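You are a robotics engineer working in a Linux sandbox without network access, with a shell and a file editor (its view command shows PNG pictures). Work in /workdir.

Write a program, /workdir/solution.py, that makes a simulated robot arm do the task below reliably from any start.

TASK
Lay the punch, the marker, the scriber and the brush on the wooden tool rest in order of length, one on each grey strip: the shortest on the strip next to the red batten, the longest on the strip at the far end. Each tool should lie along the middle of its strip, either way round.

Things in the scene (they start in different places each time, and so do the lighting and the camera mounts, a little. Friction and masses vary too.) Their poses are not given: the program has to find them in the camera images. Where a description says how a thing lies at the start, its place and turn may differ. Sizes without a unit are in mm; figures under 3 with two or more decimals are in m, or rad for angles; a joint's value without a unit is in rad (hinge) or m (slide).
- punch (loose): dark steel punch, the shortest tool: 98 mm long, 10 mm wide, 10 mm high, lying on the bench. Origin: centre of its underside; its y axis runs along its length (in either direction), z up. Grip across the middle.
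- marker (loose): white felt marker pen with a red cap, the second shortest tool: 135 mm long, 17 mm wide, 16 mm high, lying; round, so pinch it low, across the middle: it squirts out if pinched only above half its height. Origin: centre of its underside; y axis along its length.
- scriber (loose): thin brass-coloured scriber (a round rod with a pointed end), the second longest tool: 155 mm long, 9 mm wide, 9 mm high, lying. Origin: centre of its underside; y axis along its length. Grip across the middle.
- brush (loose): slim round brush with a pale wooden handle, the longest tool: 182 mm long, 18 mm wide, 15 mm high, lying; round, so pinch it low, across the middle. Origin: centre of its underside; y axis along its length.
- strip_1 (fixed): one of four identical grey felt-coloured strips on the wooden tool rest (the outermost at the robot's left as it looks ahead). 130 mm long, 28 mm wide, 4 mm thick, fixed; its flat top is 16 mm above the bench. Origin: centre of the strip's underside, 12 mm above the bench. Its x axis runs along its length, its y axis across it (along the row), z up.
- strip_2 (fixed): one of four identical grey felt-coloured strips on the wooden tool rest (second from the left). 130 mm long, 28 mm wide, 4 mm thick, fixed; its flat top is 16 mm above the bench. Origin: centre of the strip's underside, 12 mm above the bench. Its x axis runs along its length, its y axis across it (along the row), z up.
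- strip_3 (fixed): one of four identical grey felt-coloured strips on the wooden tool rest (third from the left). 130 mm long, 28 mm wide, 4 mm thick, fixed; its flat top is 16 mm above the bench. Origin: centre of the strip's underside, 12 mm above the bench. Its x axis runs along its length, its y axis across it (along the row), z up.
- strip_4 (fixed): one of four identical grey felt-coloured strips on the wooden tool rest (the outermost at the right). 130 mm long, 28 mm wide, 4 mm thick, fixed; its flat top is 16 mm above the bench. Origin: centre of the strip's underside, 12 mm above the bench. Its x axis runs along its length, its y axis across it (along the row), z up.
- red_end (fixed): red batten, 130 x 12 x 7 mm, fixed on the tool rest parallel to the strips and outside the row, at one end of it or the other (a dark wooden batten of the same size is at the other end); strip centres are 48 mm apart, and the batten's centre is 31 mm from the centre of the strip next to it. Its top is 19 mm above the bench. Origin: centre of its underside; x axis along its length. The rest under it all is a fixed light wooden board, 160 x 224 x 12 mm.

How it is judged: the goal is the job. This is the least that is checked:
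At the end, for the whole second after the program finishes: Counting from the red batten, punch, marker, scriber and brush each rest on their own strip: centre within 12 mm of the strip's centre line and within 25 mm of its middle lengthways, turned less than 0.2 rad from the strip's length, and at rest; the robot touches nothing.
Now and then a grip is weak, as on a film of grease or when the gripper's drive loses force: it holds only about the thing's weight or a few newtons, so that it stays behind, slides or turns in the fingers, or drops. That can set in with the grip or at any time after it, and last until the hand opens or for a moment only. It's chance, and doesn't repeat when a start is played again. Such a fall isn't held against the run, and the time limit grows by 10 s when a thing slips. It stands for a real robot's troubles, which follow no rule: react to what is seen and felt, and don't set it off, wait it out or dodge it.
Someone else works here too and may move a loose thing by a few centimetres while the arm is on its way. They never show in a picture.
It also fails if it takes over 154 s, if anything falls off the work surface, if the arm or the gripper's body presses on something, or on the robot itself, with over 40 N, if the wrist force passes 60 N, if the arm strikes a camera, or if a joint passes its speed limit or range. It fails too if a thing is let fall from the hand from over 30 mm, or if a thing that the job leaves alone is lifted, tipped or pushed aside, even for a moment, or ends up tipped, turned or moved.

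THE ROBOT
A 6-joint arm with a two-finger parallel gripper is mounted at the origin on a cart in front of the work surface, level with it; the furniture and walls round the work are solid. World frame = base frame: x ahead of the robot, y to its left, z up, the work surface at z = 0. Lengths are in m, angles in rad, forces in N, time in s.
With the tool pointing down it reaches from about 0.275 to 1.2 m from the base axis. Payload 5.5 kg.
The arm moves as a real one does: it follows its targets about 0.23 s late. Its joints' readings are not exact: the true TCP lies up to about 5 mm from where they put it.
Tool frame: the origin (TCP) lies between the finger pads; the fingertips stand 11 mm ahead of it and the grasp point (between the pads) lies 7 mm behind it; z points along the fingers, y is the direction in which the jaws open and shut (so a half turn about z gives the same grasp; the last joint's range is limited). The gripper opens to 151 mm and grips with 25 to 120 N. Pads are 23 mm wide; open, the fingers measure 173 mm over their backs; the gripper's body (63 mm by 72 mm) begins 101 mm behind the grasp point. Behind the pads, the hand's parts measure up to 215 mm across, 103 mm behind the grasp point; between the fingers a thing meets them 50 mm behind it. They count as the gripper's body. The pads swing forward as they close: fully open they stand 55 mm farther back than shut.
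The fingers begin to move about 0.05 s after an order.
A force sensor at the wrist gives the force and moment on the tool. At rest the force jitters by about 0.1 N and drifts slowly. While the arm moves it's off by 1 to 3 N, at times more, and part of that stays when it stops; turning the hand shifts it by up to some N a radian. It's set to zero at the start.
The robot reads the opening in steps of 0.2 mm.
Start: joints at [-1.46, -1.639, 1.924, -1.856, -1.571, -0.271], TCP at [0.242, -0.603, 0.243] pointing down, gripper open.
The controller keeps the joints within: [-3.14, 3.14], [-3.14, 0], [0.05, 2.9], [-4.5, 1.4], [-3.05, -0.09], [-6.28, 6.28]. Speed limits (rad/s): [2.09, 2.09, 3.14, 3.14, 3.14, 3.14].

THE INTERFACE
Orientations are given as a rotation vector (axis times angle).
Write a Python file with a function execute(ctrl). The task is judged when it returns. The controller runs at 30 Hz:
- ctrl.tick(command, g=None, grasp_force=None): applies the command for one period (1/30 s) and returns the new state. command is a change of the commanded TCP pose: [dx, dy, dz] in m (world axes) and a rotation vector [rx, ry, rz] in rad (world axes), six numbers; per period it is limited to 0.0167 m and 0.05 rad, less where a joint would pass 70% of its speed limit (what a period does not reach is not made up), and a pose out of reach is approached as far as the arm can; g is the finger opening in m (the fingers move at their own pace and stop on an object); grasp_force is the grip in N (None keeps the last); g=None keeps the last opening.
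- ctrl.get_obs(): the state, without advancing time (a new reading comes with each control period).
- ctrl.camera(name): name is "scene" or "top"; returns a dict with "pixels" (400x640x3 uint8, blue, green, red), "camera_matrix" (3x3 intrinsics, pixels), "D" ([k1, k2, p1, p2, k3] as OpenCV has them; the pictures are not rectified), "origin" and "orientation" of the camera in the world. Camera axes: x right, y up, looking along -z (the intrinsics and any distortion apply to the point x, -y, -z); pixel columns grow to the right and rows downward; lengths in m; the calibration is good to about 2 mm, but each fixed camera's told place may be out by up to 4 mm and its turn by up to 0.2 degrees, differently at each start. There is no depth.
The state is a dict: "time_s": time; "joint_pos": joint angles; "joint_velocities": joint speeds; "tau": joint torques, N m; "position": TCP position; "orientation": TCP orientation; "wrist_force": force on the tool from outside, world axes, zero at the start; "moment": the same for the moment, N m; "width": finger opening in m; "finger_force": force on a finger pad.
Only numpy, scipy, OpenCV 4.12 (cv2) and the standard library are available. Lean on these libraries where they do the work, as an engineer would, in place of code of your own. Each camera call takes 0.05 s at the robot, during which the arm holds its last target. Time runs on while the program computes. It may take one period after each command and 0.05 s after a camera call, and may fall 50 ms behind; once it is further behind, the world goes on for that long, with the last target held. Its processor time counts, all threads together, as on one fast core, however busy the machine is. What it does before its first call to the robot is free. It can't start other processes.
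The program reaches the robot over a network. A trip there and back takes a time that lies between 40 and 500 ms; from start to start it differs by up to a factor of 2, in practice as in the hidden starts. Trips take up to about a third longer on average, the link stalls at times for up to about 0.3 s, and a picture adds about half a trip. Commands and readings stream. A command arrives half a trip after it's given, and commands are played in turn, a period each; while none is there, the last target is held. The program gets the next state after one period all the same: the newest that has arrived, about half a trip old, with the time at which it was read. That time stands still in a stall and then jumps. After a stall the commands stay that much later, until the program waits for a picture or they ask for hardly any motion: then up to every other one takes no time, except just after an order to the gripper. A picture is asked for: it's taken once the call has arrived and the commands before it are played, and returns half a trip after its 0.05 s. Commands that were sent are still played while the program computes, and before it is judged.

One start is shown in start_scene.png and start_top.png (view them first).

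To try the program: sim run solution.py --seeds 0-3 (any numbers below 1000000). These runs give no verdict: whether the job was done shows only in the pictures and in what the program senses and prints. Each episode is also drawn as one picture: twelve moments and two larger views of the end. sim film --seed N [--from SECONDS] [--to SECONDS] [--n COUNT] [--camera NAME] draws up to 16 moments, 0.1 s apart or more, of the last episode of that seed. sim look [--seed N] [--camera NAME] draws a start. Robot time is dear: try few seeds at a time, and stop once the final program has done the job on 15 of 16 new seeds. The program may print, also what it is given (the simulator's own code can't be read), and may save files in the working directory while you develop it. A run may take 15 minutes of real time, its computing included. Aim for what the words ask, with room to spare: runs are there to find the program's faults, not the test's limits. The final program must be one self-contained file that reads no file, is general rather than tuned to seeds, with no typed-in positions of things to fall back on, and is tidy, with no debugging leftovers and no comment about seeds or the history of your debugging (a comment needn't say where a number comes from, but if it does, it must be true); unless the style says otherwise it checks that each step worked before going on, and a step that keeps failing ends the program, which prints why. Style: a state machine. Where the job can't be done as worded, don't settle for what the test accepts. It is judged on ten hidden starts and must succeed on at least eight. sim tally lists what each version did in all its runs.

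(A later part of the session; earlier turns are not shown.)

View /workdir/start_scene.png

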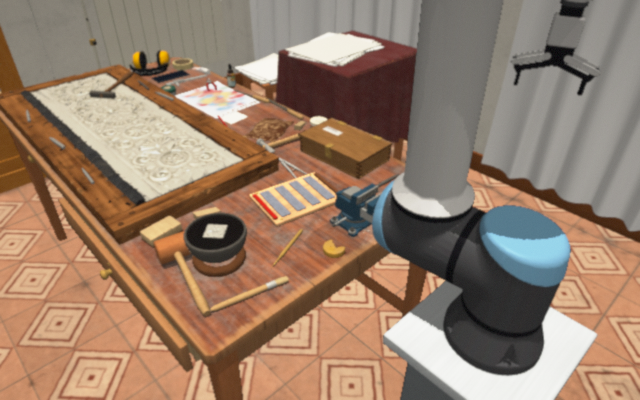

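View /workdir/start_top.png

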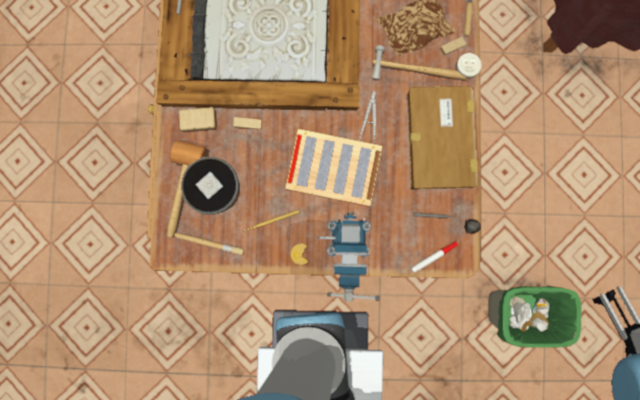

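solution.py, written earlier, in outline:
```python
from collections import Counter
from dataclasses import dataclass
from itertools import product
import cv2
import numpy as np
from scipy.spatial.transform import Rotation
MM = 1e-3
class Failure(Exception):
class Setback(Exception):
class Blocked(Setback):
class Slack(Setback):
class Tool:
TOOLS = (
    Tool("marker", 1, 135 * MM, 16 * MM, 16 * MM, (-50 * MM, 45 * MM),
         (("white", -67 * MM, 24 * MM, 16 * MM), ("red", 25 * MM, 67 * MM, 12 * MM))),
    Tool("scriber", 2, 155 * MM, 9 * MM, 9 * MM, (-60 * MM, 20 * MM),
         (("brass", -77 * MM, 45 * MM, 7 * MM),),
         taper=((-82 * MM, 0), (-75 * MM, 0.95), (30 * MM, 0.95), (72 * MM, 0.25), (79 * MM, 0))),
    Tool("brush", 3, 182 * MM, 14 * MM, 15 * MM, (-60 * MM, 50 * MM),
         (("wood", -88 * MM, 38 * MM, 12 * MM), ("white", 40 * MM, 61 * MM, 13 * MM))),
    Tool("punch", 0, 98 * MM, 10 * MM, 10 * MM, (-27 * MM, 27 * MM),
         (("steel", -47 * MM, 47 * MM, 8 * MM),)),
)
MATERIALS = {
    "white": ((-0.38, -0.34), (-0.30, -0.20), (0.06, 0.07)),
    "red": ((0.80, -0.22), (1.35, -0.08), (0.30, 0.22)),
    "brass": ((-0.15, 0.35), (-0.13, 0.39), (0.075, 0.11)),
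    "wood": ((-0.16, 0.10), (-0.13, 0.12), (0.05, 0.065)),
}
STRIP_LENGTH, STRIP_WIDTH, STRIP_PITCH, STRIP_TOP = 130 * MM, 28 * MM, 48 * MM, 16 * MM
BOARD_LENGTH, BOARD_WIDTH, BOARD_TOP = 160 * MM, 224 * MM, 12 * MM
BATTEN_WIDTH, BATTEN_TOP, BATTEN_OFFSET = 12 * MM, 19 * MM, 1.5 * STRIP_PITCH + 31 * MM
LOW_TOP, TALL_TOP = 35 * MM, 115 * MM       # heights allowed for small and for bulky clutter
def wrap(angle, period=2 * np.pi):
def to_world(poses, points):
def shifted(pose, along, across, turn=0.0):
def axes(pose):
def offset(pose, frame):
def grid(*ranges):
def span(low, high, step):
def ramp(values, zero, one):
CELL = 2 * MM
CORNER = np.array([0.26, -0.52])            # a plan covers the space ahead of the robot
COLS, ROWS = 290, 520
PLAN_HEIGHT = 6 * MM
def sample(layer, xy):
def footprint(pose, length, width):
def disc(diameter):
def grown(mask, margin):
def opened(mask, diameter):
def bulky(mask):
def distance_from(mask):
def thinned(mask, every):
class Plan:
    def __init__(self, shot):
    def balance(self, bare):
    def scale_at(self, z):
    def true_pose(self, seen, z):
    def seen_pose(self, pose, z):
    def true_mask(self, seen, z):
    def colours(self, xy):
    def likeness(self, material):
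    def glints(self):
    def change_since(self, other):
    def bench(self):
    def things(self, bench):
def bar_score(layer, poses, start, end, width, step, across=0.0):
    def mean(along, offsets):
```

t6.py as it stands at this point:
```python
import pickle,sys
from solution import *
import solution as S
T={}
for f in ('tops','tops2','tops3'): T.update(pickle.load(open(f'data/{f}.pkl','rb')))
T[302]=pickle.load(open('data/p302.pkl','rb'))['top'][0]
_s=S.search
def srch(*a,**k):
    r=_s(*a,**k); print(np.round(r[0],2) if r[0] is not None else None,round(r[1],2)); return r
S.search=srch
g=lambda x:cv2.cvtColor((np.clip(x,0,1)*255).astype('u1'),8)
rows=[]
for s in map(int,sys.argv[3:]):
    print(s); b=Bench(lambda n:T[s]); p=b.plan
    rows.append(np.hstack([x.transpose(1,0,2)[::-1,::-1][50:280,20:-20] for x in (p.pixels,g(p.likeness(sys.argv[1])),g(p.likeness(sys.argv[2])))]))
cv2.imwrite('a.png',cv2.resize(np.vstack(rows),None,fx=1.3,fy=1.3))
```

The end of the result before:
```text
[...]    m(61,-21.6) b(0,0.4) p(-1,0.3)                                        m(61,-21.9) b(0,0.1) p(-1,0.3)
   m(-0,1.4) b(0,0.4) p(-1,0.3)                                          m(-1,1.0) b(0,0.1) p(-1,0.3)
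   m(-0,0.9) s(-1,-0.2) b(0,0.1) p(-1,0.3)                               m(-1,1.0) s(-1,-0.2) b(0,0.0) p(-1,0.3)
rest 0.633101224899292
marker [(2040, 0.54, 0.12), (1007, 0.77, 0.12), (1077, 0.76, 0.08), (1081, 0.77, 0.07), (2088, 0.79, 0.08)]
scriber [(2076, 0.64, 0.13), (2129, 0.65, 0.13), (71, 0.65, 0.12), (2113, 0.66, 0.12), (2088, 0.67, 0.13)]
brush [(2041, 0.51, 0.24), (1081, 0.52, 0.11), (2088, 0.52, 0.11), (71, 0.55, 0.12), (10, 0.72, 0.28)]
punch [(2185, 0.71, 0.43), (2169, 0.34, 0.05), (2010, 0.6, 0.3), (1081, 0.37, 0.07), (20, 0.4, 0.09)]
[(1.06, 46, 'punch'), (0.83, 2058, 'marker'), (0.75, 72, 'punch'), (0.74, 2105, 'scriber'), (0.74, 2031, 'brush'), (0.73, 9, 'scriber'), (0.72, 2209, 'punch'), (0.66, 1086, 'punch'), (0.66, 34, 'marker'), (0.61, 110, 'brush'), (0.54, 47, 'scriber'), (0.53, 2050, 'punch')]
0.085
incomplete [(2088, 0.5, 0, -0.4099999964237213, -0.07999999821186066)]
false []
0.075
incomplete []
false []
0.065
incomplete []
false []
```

```bash
cd /workdir && sed -i 's/< -0.095/< -0.075/' solution.py && cat > t7.py <<'E'
import pickle,sys
sys.path.insert(0,'old')
import solution as S, solution_v11 as O, numpy as np, cv2
from multiprocessing import Pool
cv2.setNumThreads(1)
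T={}
for f in ('tops','tops2','tops3'): T.update(pickle.load(open(f'data/{f}.pkl','rb')))
def one(s):
    o=[]
    for M in (S,O):
        b=M.Bench(lambda n:T[s]); o.append({t.name:(b.poses[t],M.plan_grasp(t,b.poses[t],b.low_clutter(t),b.tall,.003).cost) for t in b.poses})
    return [(s,n,*(S.offset(o[0][n][0],o[1][n][0])*[1e3,1e3,1]).round(2).tolist(),round(float(o[0][n][1]-o[1][n][1]),2)) for n in o[1]]
r=sum(Pool(4).map(one,list(T)),[])
for k in (2,3,4,5): print(k,sorted(r,key=lambda x:-abs(x[k]))[:6])
E
python3 t7.py; python3 t6.py wood white 2041 2088 10
```

View /workdir/a.png

```text
2 [(2185, 'marker', -4.46, 0.06, -0.01, -0.0), (53, 'scriber', 4.2, -0.42, -0.01, 0.0), (2214, 'marker', 2.24, 0.36, -0.01, 0.0), (1043, 'scriber', -2.11, -0.14, -0.0, 0.0), (36, 'marker', 2.09, -0.12, 0.0, -0.0), (2172, 'marker', -2.05, 0.03, 0.0, -0.0)]
3 [(2177, 'scriber', -0.28, -1.43, -0.05, 0.0), (2171, 'marker', 1.11, -1.17, 0.01, 0.02), (2174, 'scriber', -0.01, 1.13, 0.03, 0.0), (2009, 'marker', 0.38, 1.05, -0.03, -0.01), (55, 'marker', 0.53, 0.99, -0.03, -0.0), (27, 'scriber', -0.71, 0.98, 0.03, 0.0)]
4 [(2177, 'scriber', -0.28, -1.43, -0.05, 0.0), (44, 'scriber', -0.26, -0.87, -0.04, 0.01), (27, 'scriber', -0.71, 0.98, 0.03, 0.0), (55, 'marker', 0.53, 0.99, -0.03, -0.0), (1079, 'scriber', -0.24, -0.73, -0.03, -0.0), (1083, 'scriber', -0.36, 0.78, 0.03, -0.02)]
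5 [(2088, 'brush', 0.7, -0.11, 0.0, 0.4), (2031, 'brush', -1.12, -0.01, 0.0, -0.1), (89, 'marker', 0.67, 0.26, -0.01, 0.07), (1023, 'brush', 0.0, 0.0, 0.0, 0.06), (2084, 'punch', 0.0, 0.0, 0.0, -0.06), (2088, 'marker', 0.0, 0.0, 0.0, 0.05)]
2041
[0.63 0.05 0.04] 0.99
[ 0.46 -0.17  0.48] 0.95
[0.41 0.18 4.54] 0.88
[0.37 0.34 1.56] 0.51
[ 0.42 -0.26  2.7 ] 0.9
2088
[0.64 0.03 0.11] 0.9
[0.44 0.24 4.75] 0.79
[ 0.43 -0.22  3.27] 0.67
[0.58 0.19 3.32] 0.52
[ 0.45 -0.31  0.61] 0.51
10
[ 0.62 -0.04  2.98] 0.98
[ 0.49 -0.31  2.32] 0.93
[0.39 0.22 1.67] 0.83
[ 0.37 -0.27  1.42] 0.72
[0.51 0.11 1.64] 0.77
```

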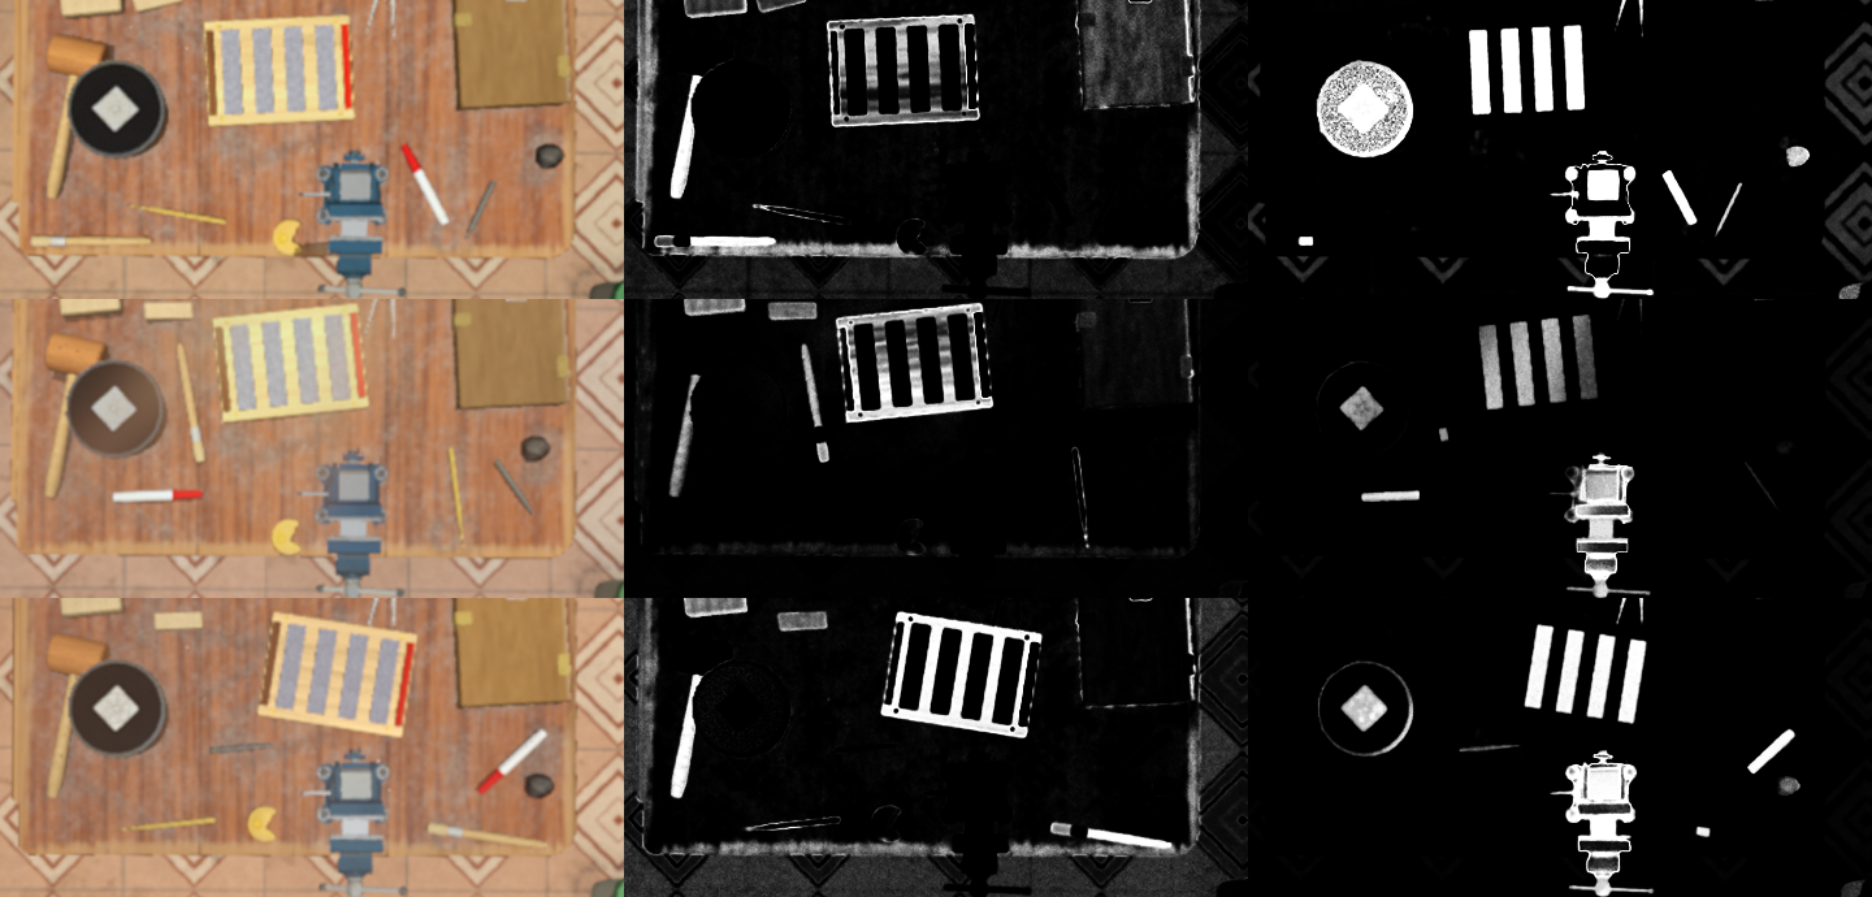

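```bash
cd /workdir && sim run solution.py --seeds 302
```

```text
seed 302: ran (95.27 s, 0.87 s of it while the program computed)
  peaks (forces smoothed over 0.04 s; joint_speed as a share of its limit): {'wrist_N': 23.35, 'joint_speed': 0.53}; upsets: ['punch was moved 35 mm at 2.2 s']
  printed:
      20.4 s  marker: lies -0.9 mm off the centre line, 4.2 mm along, turned -0.02 rad
      28.4 s  punch: it slipped out of the fingers
      50.5 s  punch: lies -0.7 mm off the centre line, -4.3 mm along, turned -0.02 rad
      72.9 s  scriber: lies 0.4 mm off the centre line, 5.7 mm along, turned 0.00 rad
      93.7 s  brush: lies -0.1 mm off the centre line, 0.8 mm along, turned 0.02 rad
      93.7 s  all four tools lie on their strips
seed 302 drawn, picture: /workdir/pics/film_23_302.png
1 run
```

View /workdir/pics/film_23_302.png

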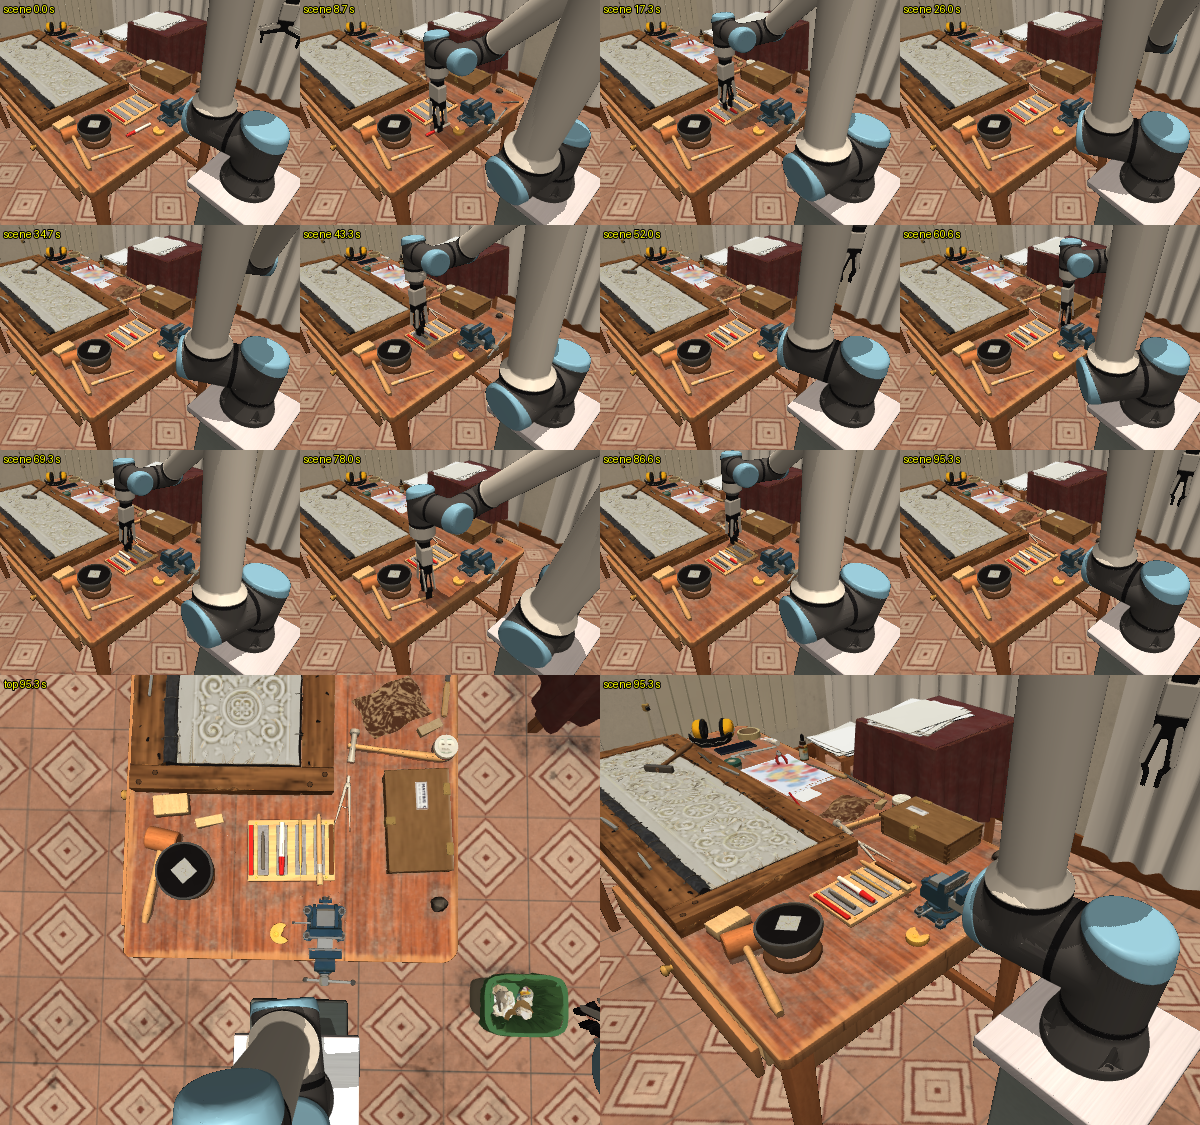

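```bash
cd /workdir && python3 - <<'E'
import ast,re,collections
s=open('solution.py').read(); t=ast.parse(s)
names=set()
for n in ast.walk(t):
    if isinstance(n,(ast.FunctionDef,ast.ClassDef)): names.add(n.name)
    if isinstance(n,ast.Name) and isinstance(n.ctx,ast.Store): names.add(n.id)
    if isinstance(n,ast.Attribute) and isinstance(n.ctx,ast.Store): names.add(n.attr)
print([n for n in names if len(re.findall(r'\b'+n+r'\b',s))<2], max(map(len,s.splitlines())), len(s.splitlines()))
E
grep -n -i -E "seed|debug|todo:|open\(|pickle" solution.py; md5sum solution.py; sim run solution.py --seeds 400-403
```

```text
['execute'] 115 1092
6047ee5b7435d9186664d8521bfd987d  solution.py
seed 400: stopped at 154.01 s: out of time (154.01 s, 1.37 s of it while the program computed)
  peaks (forces smoothed over 0.04 s; joint_speed as a share of its limit): {'wrist_N': 24.62, 'joint_speed': 0.54}
  printed:
      19.1 s  scriber: lies -0.8 mm off the centre line, -1.3 mm along, turned 0.00 rad
      37.7 s  marker: lies 1.2 mm off the centre line, -0.7 mm along, turned -0.03 rad
      57.7 s  punch: lies -87.6 mm off the centre line, -17.8 mm along, turned 0.04 rad
      61.5 s  brush: the brush is no longer where it was
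      89.4 s  brush: lies 113.5 mm off the centre line, -0.3 mm along, turned -0.06 rad
     109.2 s  punch: lies -134.0 mm off the centre line, 15.1 mm along, turned 0.01 rad
     131.8 s  scriber: lies -0.8 mm off the centre line, -0.6 mm along, turned 0.01 rad
     136.8 s  punch: the hand ran into something
seed 401: ran (87.98 s, 0.56 s of it while the program computed)
  peaks (forces smoothed over 0.04 s; joint_speed as a share of its limit): {'wrist_N': 21.84, 'joint_speed': 0.5}; upsets: ['punch was moved 19 mm at 41.3 s']
  printed:
      19.9 s  scriber: lies -2.5 mm off the centre line, 2.3 mm along, turned 0.01 rad
      38.2 s  marker: lies -0.5 mm off the centre line, 2.0 mm along, turned -0.01 rad
      42.4 s  punch: the punch is no longer where it was
      54.9 s  brush: the grip is weak, gripping again
      66.6 s  brush: lies 0.8 mm off the centre line, -0.0 mm along, turned -0.01 rad
      86.4 s  punch: lies -0.3 mm off the centre line, -1.6 mm along, turned -0.01 rad
      86.4 s  all four tools lie on their strips
seed 402: ran (112.38 s, 0.8 s of it while the program computed)
  peaks (forces smoothed over 0.04 s; joint_speed as a share of its limit): {'wrist_N': 20.92, 'joint_speed': 0.4}; upsets: ['punch was moved 20 mm at 2.2 s']
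  printed:
       3.3 s  marker: the punch is no longer where it was
      14.2 s  marker: it slipped out of the fingers
      41.4 s  marker: lies -2.7 mm off the centre line, -2.1 mm along, turned 0.01 rad
      60.3 s  scriber: lies -0.5 mm off the centre line, 2.7 mm along, turned 0.00 rad
      64.8 s  brush: the brush is no longer where it was
      89.5 s  brush: lies -1.0 mm off the centre line, 0.1 mm along, turned 0.01 rad
     110.8 s  punch: lies 0.1 mm off the centre line, 5.3 mm along, turned -0.01 rad
     110.8 s  all four tools lie on their strips
seed 403: ran (82.68 s, 0.62 s of it while the program computed)
  peaks (forces smoothed over 0.04 s; joint_speed as a share of its limit): {'wrist_N': 16.17, 'joint_speed': 0.46}; upsets: ['punch was moved 28 mm at 13.5 s']
  printed:
      19.9 s  scriber: lies 3.0 mm off the centre line, -0.4 mm along, turned -0.00 rad
      38.6 s  brush: lies 1.6 mm off the centre line, -1.0 mm along, turned 0.03 rad
      61.1 s  punch: lies -1.5 mm off the centre line, 6.1 mm along, turned 0.02 rad
      81.2 s  marker: lies -0.2 mm off the centre line, 0.5 mm along, turned -0.01 rad
      81.2 s  all four tools lie on their strips
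seed 400 drawn, picture: /workdir/pics/film_27_400.png
seed 401 drawn, picture: /workdir/pics/film_27_401.png
seed 402 drawn, picture: /workdir/pics/film_27_402.png
seed 403 drawn, picture: /workdir/pics/film_27_403.png
4 run
```

View /workdir/pics/film_27_400.png

```bash
cd /workdir && sim film --seed 400 --from 36 --to 96 --n 16 --camera top; cat tail.py; cat sv.py
```

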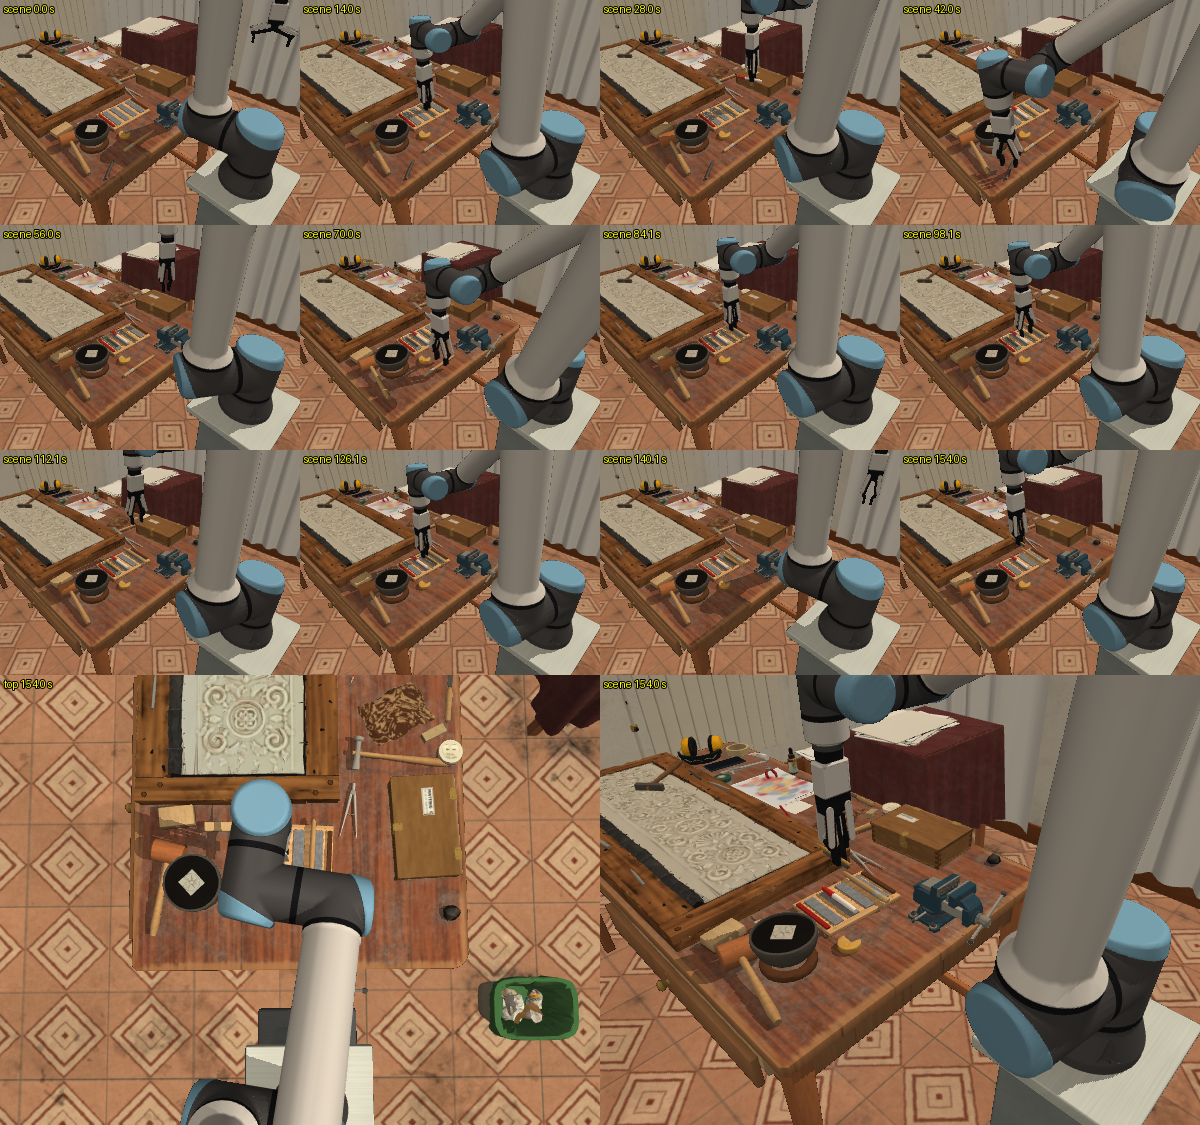

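```text
picture: /workdir/pics/part_2_400.png


# ---- development logging
import pickle, time as _time, traceback
_execute = execute
class _Proxy:
    def __init__(s, c): s.c=c; s.log=[]; s.pics=[]; s.state=''; s.ev=[]
    def get_obs(s): return s.c.get_obs()
    def tick(s,*a):
        o=s.c.tick(*a); s.log.append(dict(o,state=s.state,cmd=a)); return o
    def camera(s,n):
        p=s.c.camera(n); s.pics.append((s.state,n,s.log[-1]['time_s'] if s.log else 0,p)); return p
def execute(ctrl):
    P=_Proxy(ctrl)
    def deco(name):
        f=getattr(Job,name)
        def g(self):
            P.state=name; t=self.arm.time; m=''
            try: r=f(self)
            except Setback:
                if name=='confirm': print('   ',P.cmp[-4:])
                raise
            if name=='survey' and r: k=self.grasp; m='%s at %s along %.0f pitch %.2f roll %.2f open %.0f cost %.2f err %.1f shift %s'%(self.tool.name,self.pose.round(3),k.along*1e3,k.pitch,k.roll,k.opening*1e3,k.cost,self.alignment.error*1e3,(self.alignment.shift*1e3).round(1))
            if name=='survey': P.ev.append((t,{k.name:v for k,v in self.bench.poses.items()},self.bench.rest))
            if name=='survey' and not r: m=' '.join('%s %s'%(k.name,(self.bench.error(k)*[1e3,1e3,1]).round(2)) for k in self.bench.poses)
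            if name=='confirm': m='%s %s'%(P.cmp[-2*len(self.glimpses):],self.seen_in_place)
            if name=='grip': m='w %.1f zerr %.1f'%(self.arm.held_width()*1e3,self.touched[0]*1e3)
            if name=='set_down': m='dz %.1f f %.1f w %.1f'%((self.arm.pose[2]-STRIP_TOP-self.hand_height)*1e3,self.arm.state['finger_force'],self.arm.held_width()*1e3)
            if m: print('   [%5.1f %s] %s'%(self.arm.time,name,m))
            return r
        setattr(Job,name,g)
    for n in 'survey approach confirm descend grip carry set_down release withdraw retighten'.split(): deco(n)
    P.cmp=[]; _c=Glimpse.compare
    def c(self,plan):
        r=_c(self,plan); P.cmp.append(tuple(int(round(x*1e3)) for x in r)); return r
    Glimpse.compare=c
    try: _execute(P)
    except Exception: traceback.print_exc(); print(traceback.format_exc())
    finally:
        o=P.pics[0][3]['origin']; n='data/run_%d_%d.pkl'%(abs(o[0]*1e6),_time.time()%1e5)
        pickle.dump((P.log,P.pics,P.ev),open(n,'wb')); print(n)
import sys,pickle
from solution import *
ims=[]
for f in sys.argv[1:]:
  log,pics,ev=pickle.load(open(f,'rb'))
  tops=[p for p in pics if p[0]=='survey' and p[1]=='top']
  for (st,n,t,p),(t,poses,rest) in zip(tops,ev):
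    P=Plan(p); xy=grid(np.linspace(.12,-.12,300),np.linspace(-.14,.14,350)).reshape(300,350,2); w=to_world(rest,xy.reshape(-1,2)).reshape(300,350,2)
    im=np.dstack([sample(P.pixels[...,c].copy(),w) for c in range(3)])
    for tl in TOOLS:
        if tl.name in poses:
            for a,c in ((-.5,(255,0,0)),(.5,(0,200,0))):
                o=offset(shifted(poses[tl.name],a*tl.length,0),rest); cv2.circle(im,(int((o[1]+.14)/.0008),int((.12-o[0])/.0008)),3,c,-1)
    cv2.putText(im,'%.0f'%t,(3,15),0,.5,(0,0,0)); ims.append(im)
while len(ims)%5: ims.append(ims[0]*0)
cv2.imwrite('a.png',np.vstack([np.hstack(ims[i:i+5]) for i in range(0,len(ims),5)]))
```

View /workdir/pics/part_2_400.png

```bash
cd /workdir && cat solution.py tail.py > devrun.py && python3 - <<'E'
s=open('devrun.py').read()
s=s.replace("if name=='survey': P.ev.append(","if name=='survey' and self.arm.time>80: r=None\n            if name=='survey': P.ev.append(")
open('devrun.py','w').write(s)
E
sim run devrun.py --seeds 400
```

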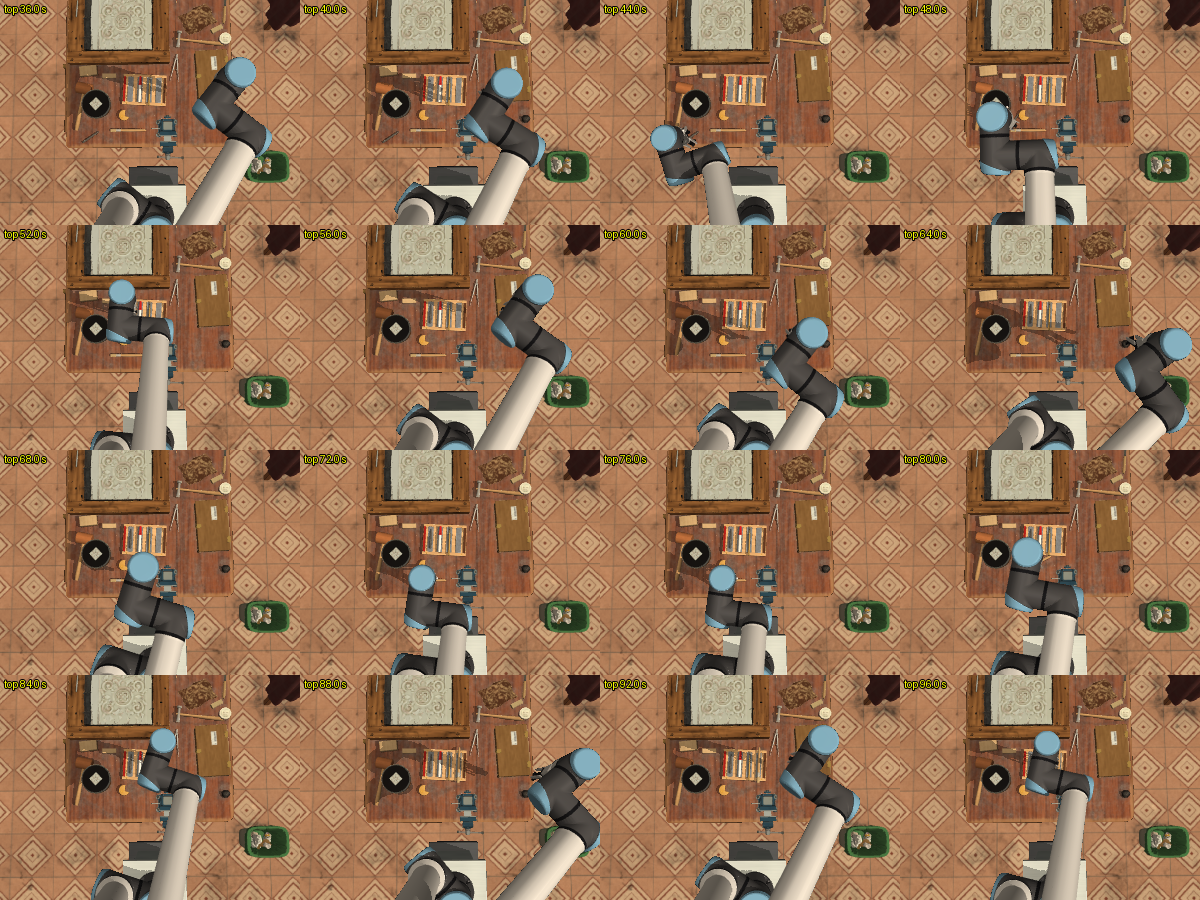

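```text
seed 400: ran (89.69 s, 0.73 s of it while the program computed)
  peaks (forces smoothed over 0.04 s; joint_speed as a share of its limit): {'wrist_N': 19.51, 'joint_speed': 0.54}
  printed:
       [  0.0 survey] scriber at [ 0.43  -0.314  0.682] along 0 pitch 0.00 roll 0.00 open 41 cost 0.04 err 4.3 shift [0. 0.]
       [  3.1 confirm] [(32, 0), (0, 0)] True
       [  7.0 grip] w 9.3 zerr 3.5
       [ 15.1 set_down] dz 0.6 f 10.3 w 9.1
      19.1 s  scriber: lies -0.8 mm off the centre line, -1.3 mm along, turned 0.00 rad
       [ 19.1 survey] marker at [ 0.487 -0.189  0.646] along -20 pitch 0.00 roll 0.00 open 48 cost 0.05 err 4.2 shift [0.6 0.6]
       [ 22.1 confirm] [(56, 0), (0, 0)] True
       [ 25.7 grip] w 15.6 zerr 3.5
       [ 33.5 set_down] dz 0.6 f 7.4 w 15.1
      37.5 s  marker: lies 1.2 mm off the centre line, -0.7 mm along, turned -0.03 rad
       [ 37.5 survey] punch at [0.397 0.321 5.305] along 0 pitch 0.00 roll 0.00 open 42 cost 0.03 err 4.1 shift [ 0.5 -0. ]
       [ 41.9 confirm] [(44, 0), (84, 0)] True
       [ 45.5 grip] w 10.8 zerr 3.4
       [ 51.9 set_down] dz 4.4 f 11.9 w 10.3
      56.2 s  punch: lies -87.6 mm off the centre line, -17.8 mm along, turned 0.02 rad
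       [ 56.2 survey] brush at [0.43  0.128 1.562] along -11 pitch 0.00 roll 0.00 open 46 cost 0.04 err 4.1 shift [ 0.5 -0. ]
        [(44, 0), (84, 0), (36, 0), (92, 16)]
      60.0 s  brush: the brush is no longer where it was
       [ 63.8 survey] brush at [0.43  0.128 1.562] along -11 pitch 0.00 roll 0.00 open 46 cost 0.04 err 4.1 shift [ 0.5 -0. ]
       [ 67.5 confirm] [(36, 0), (100, 16)] False
       [ 76.7 grip] w 15.2 zerr 3.4
       [ 84.0 set_down] dz 0.6 f 8.3 w 14.8
      87.9 s  brush: lies 113.1 mm off the centre line, -0.3 mm along, turned -0.05 rad
       [ 87.9 survey] marker [-0.78  1.19 -0.03] scriber [-1.88 -0.84  0.  ] brush [-2.800e-01  1.131e+02 -5.000e-02] punch [-1.782e+01 -8.757e+01  3.000e-02]
    data/run_399724_26729.pkl
seed 400 drawn, picture: /workdir/pics/film_28_400.png
1 run
```

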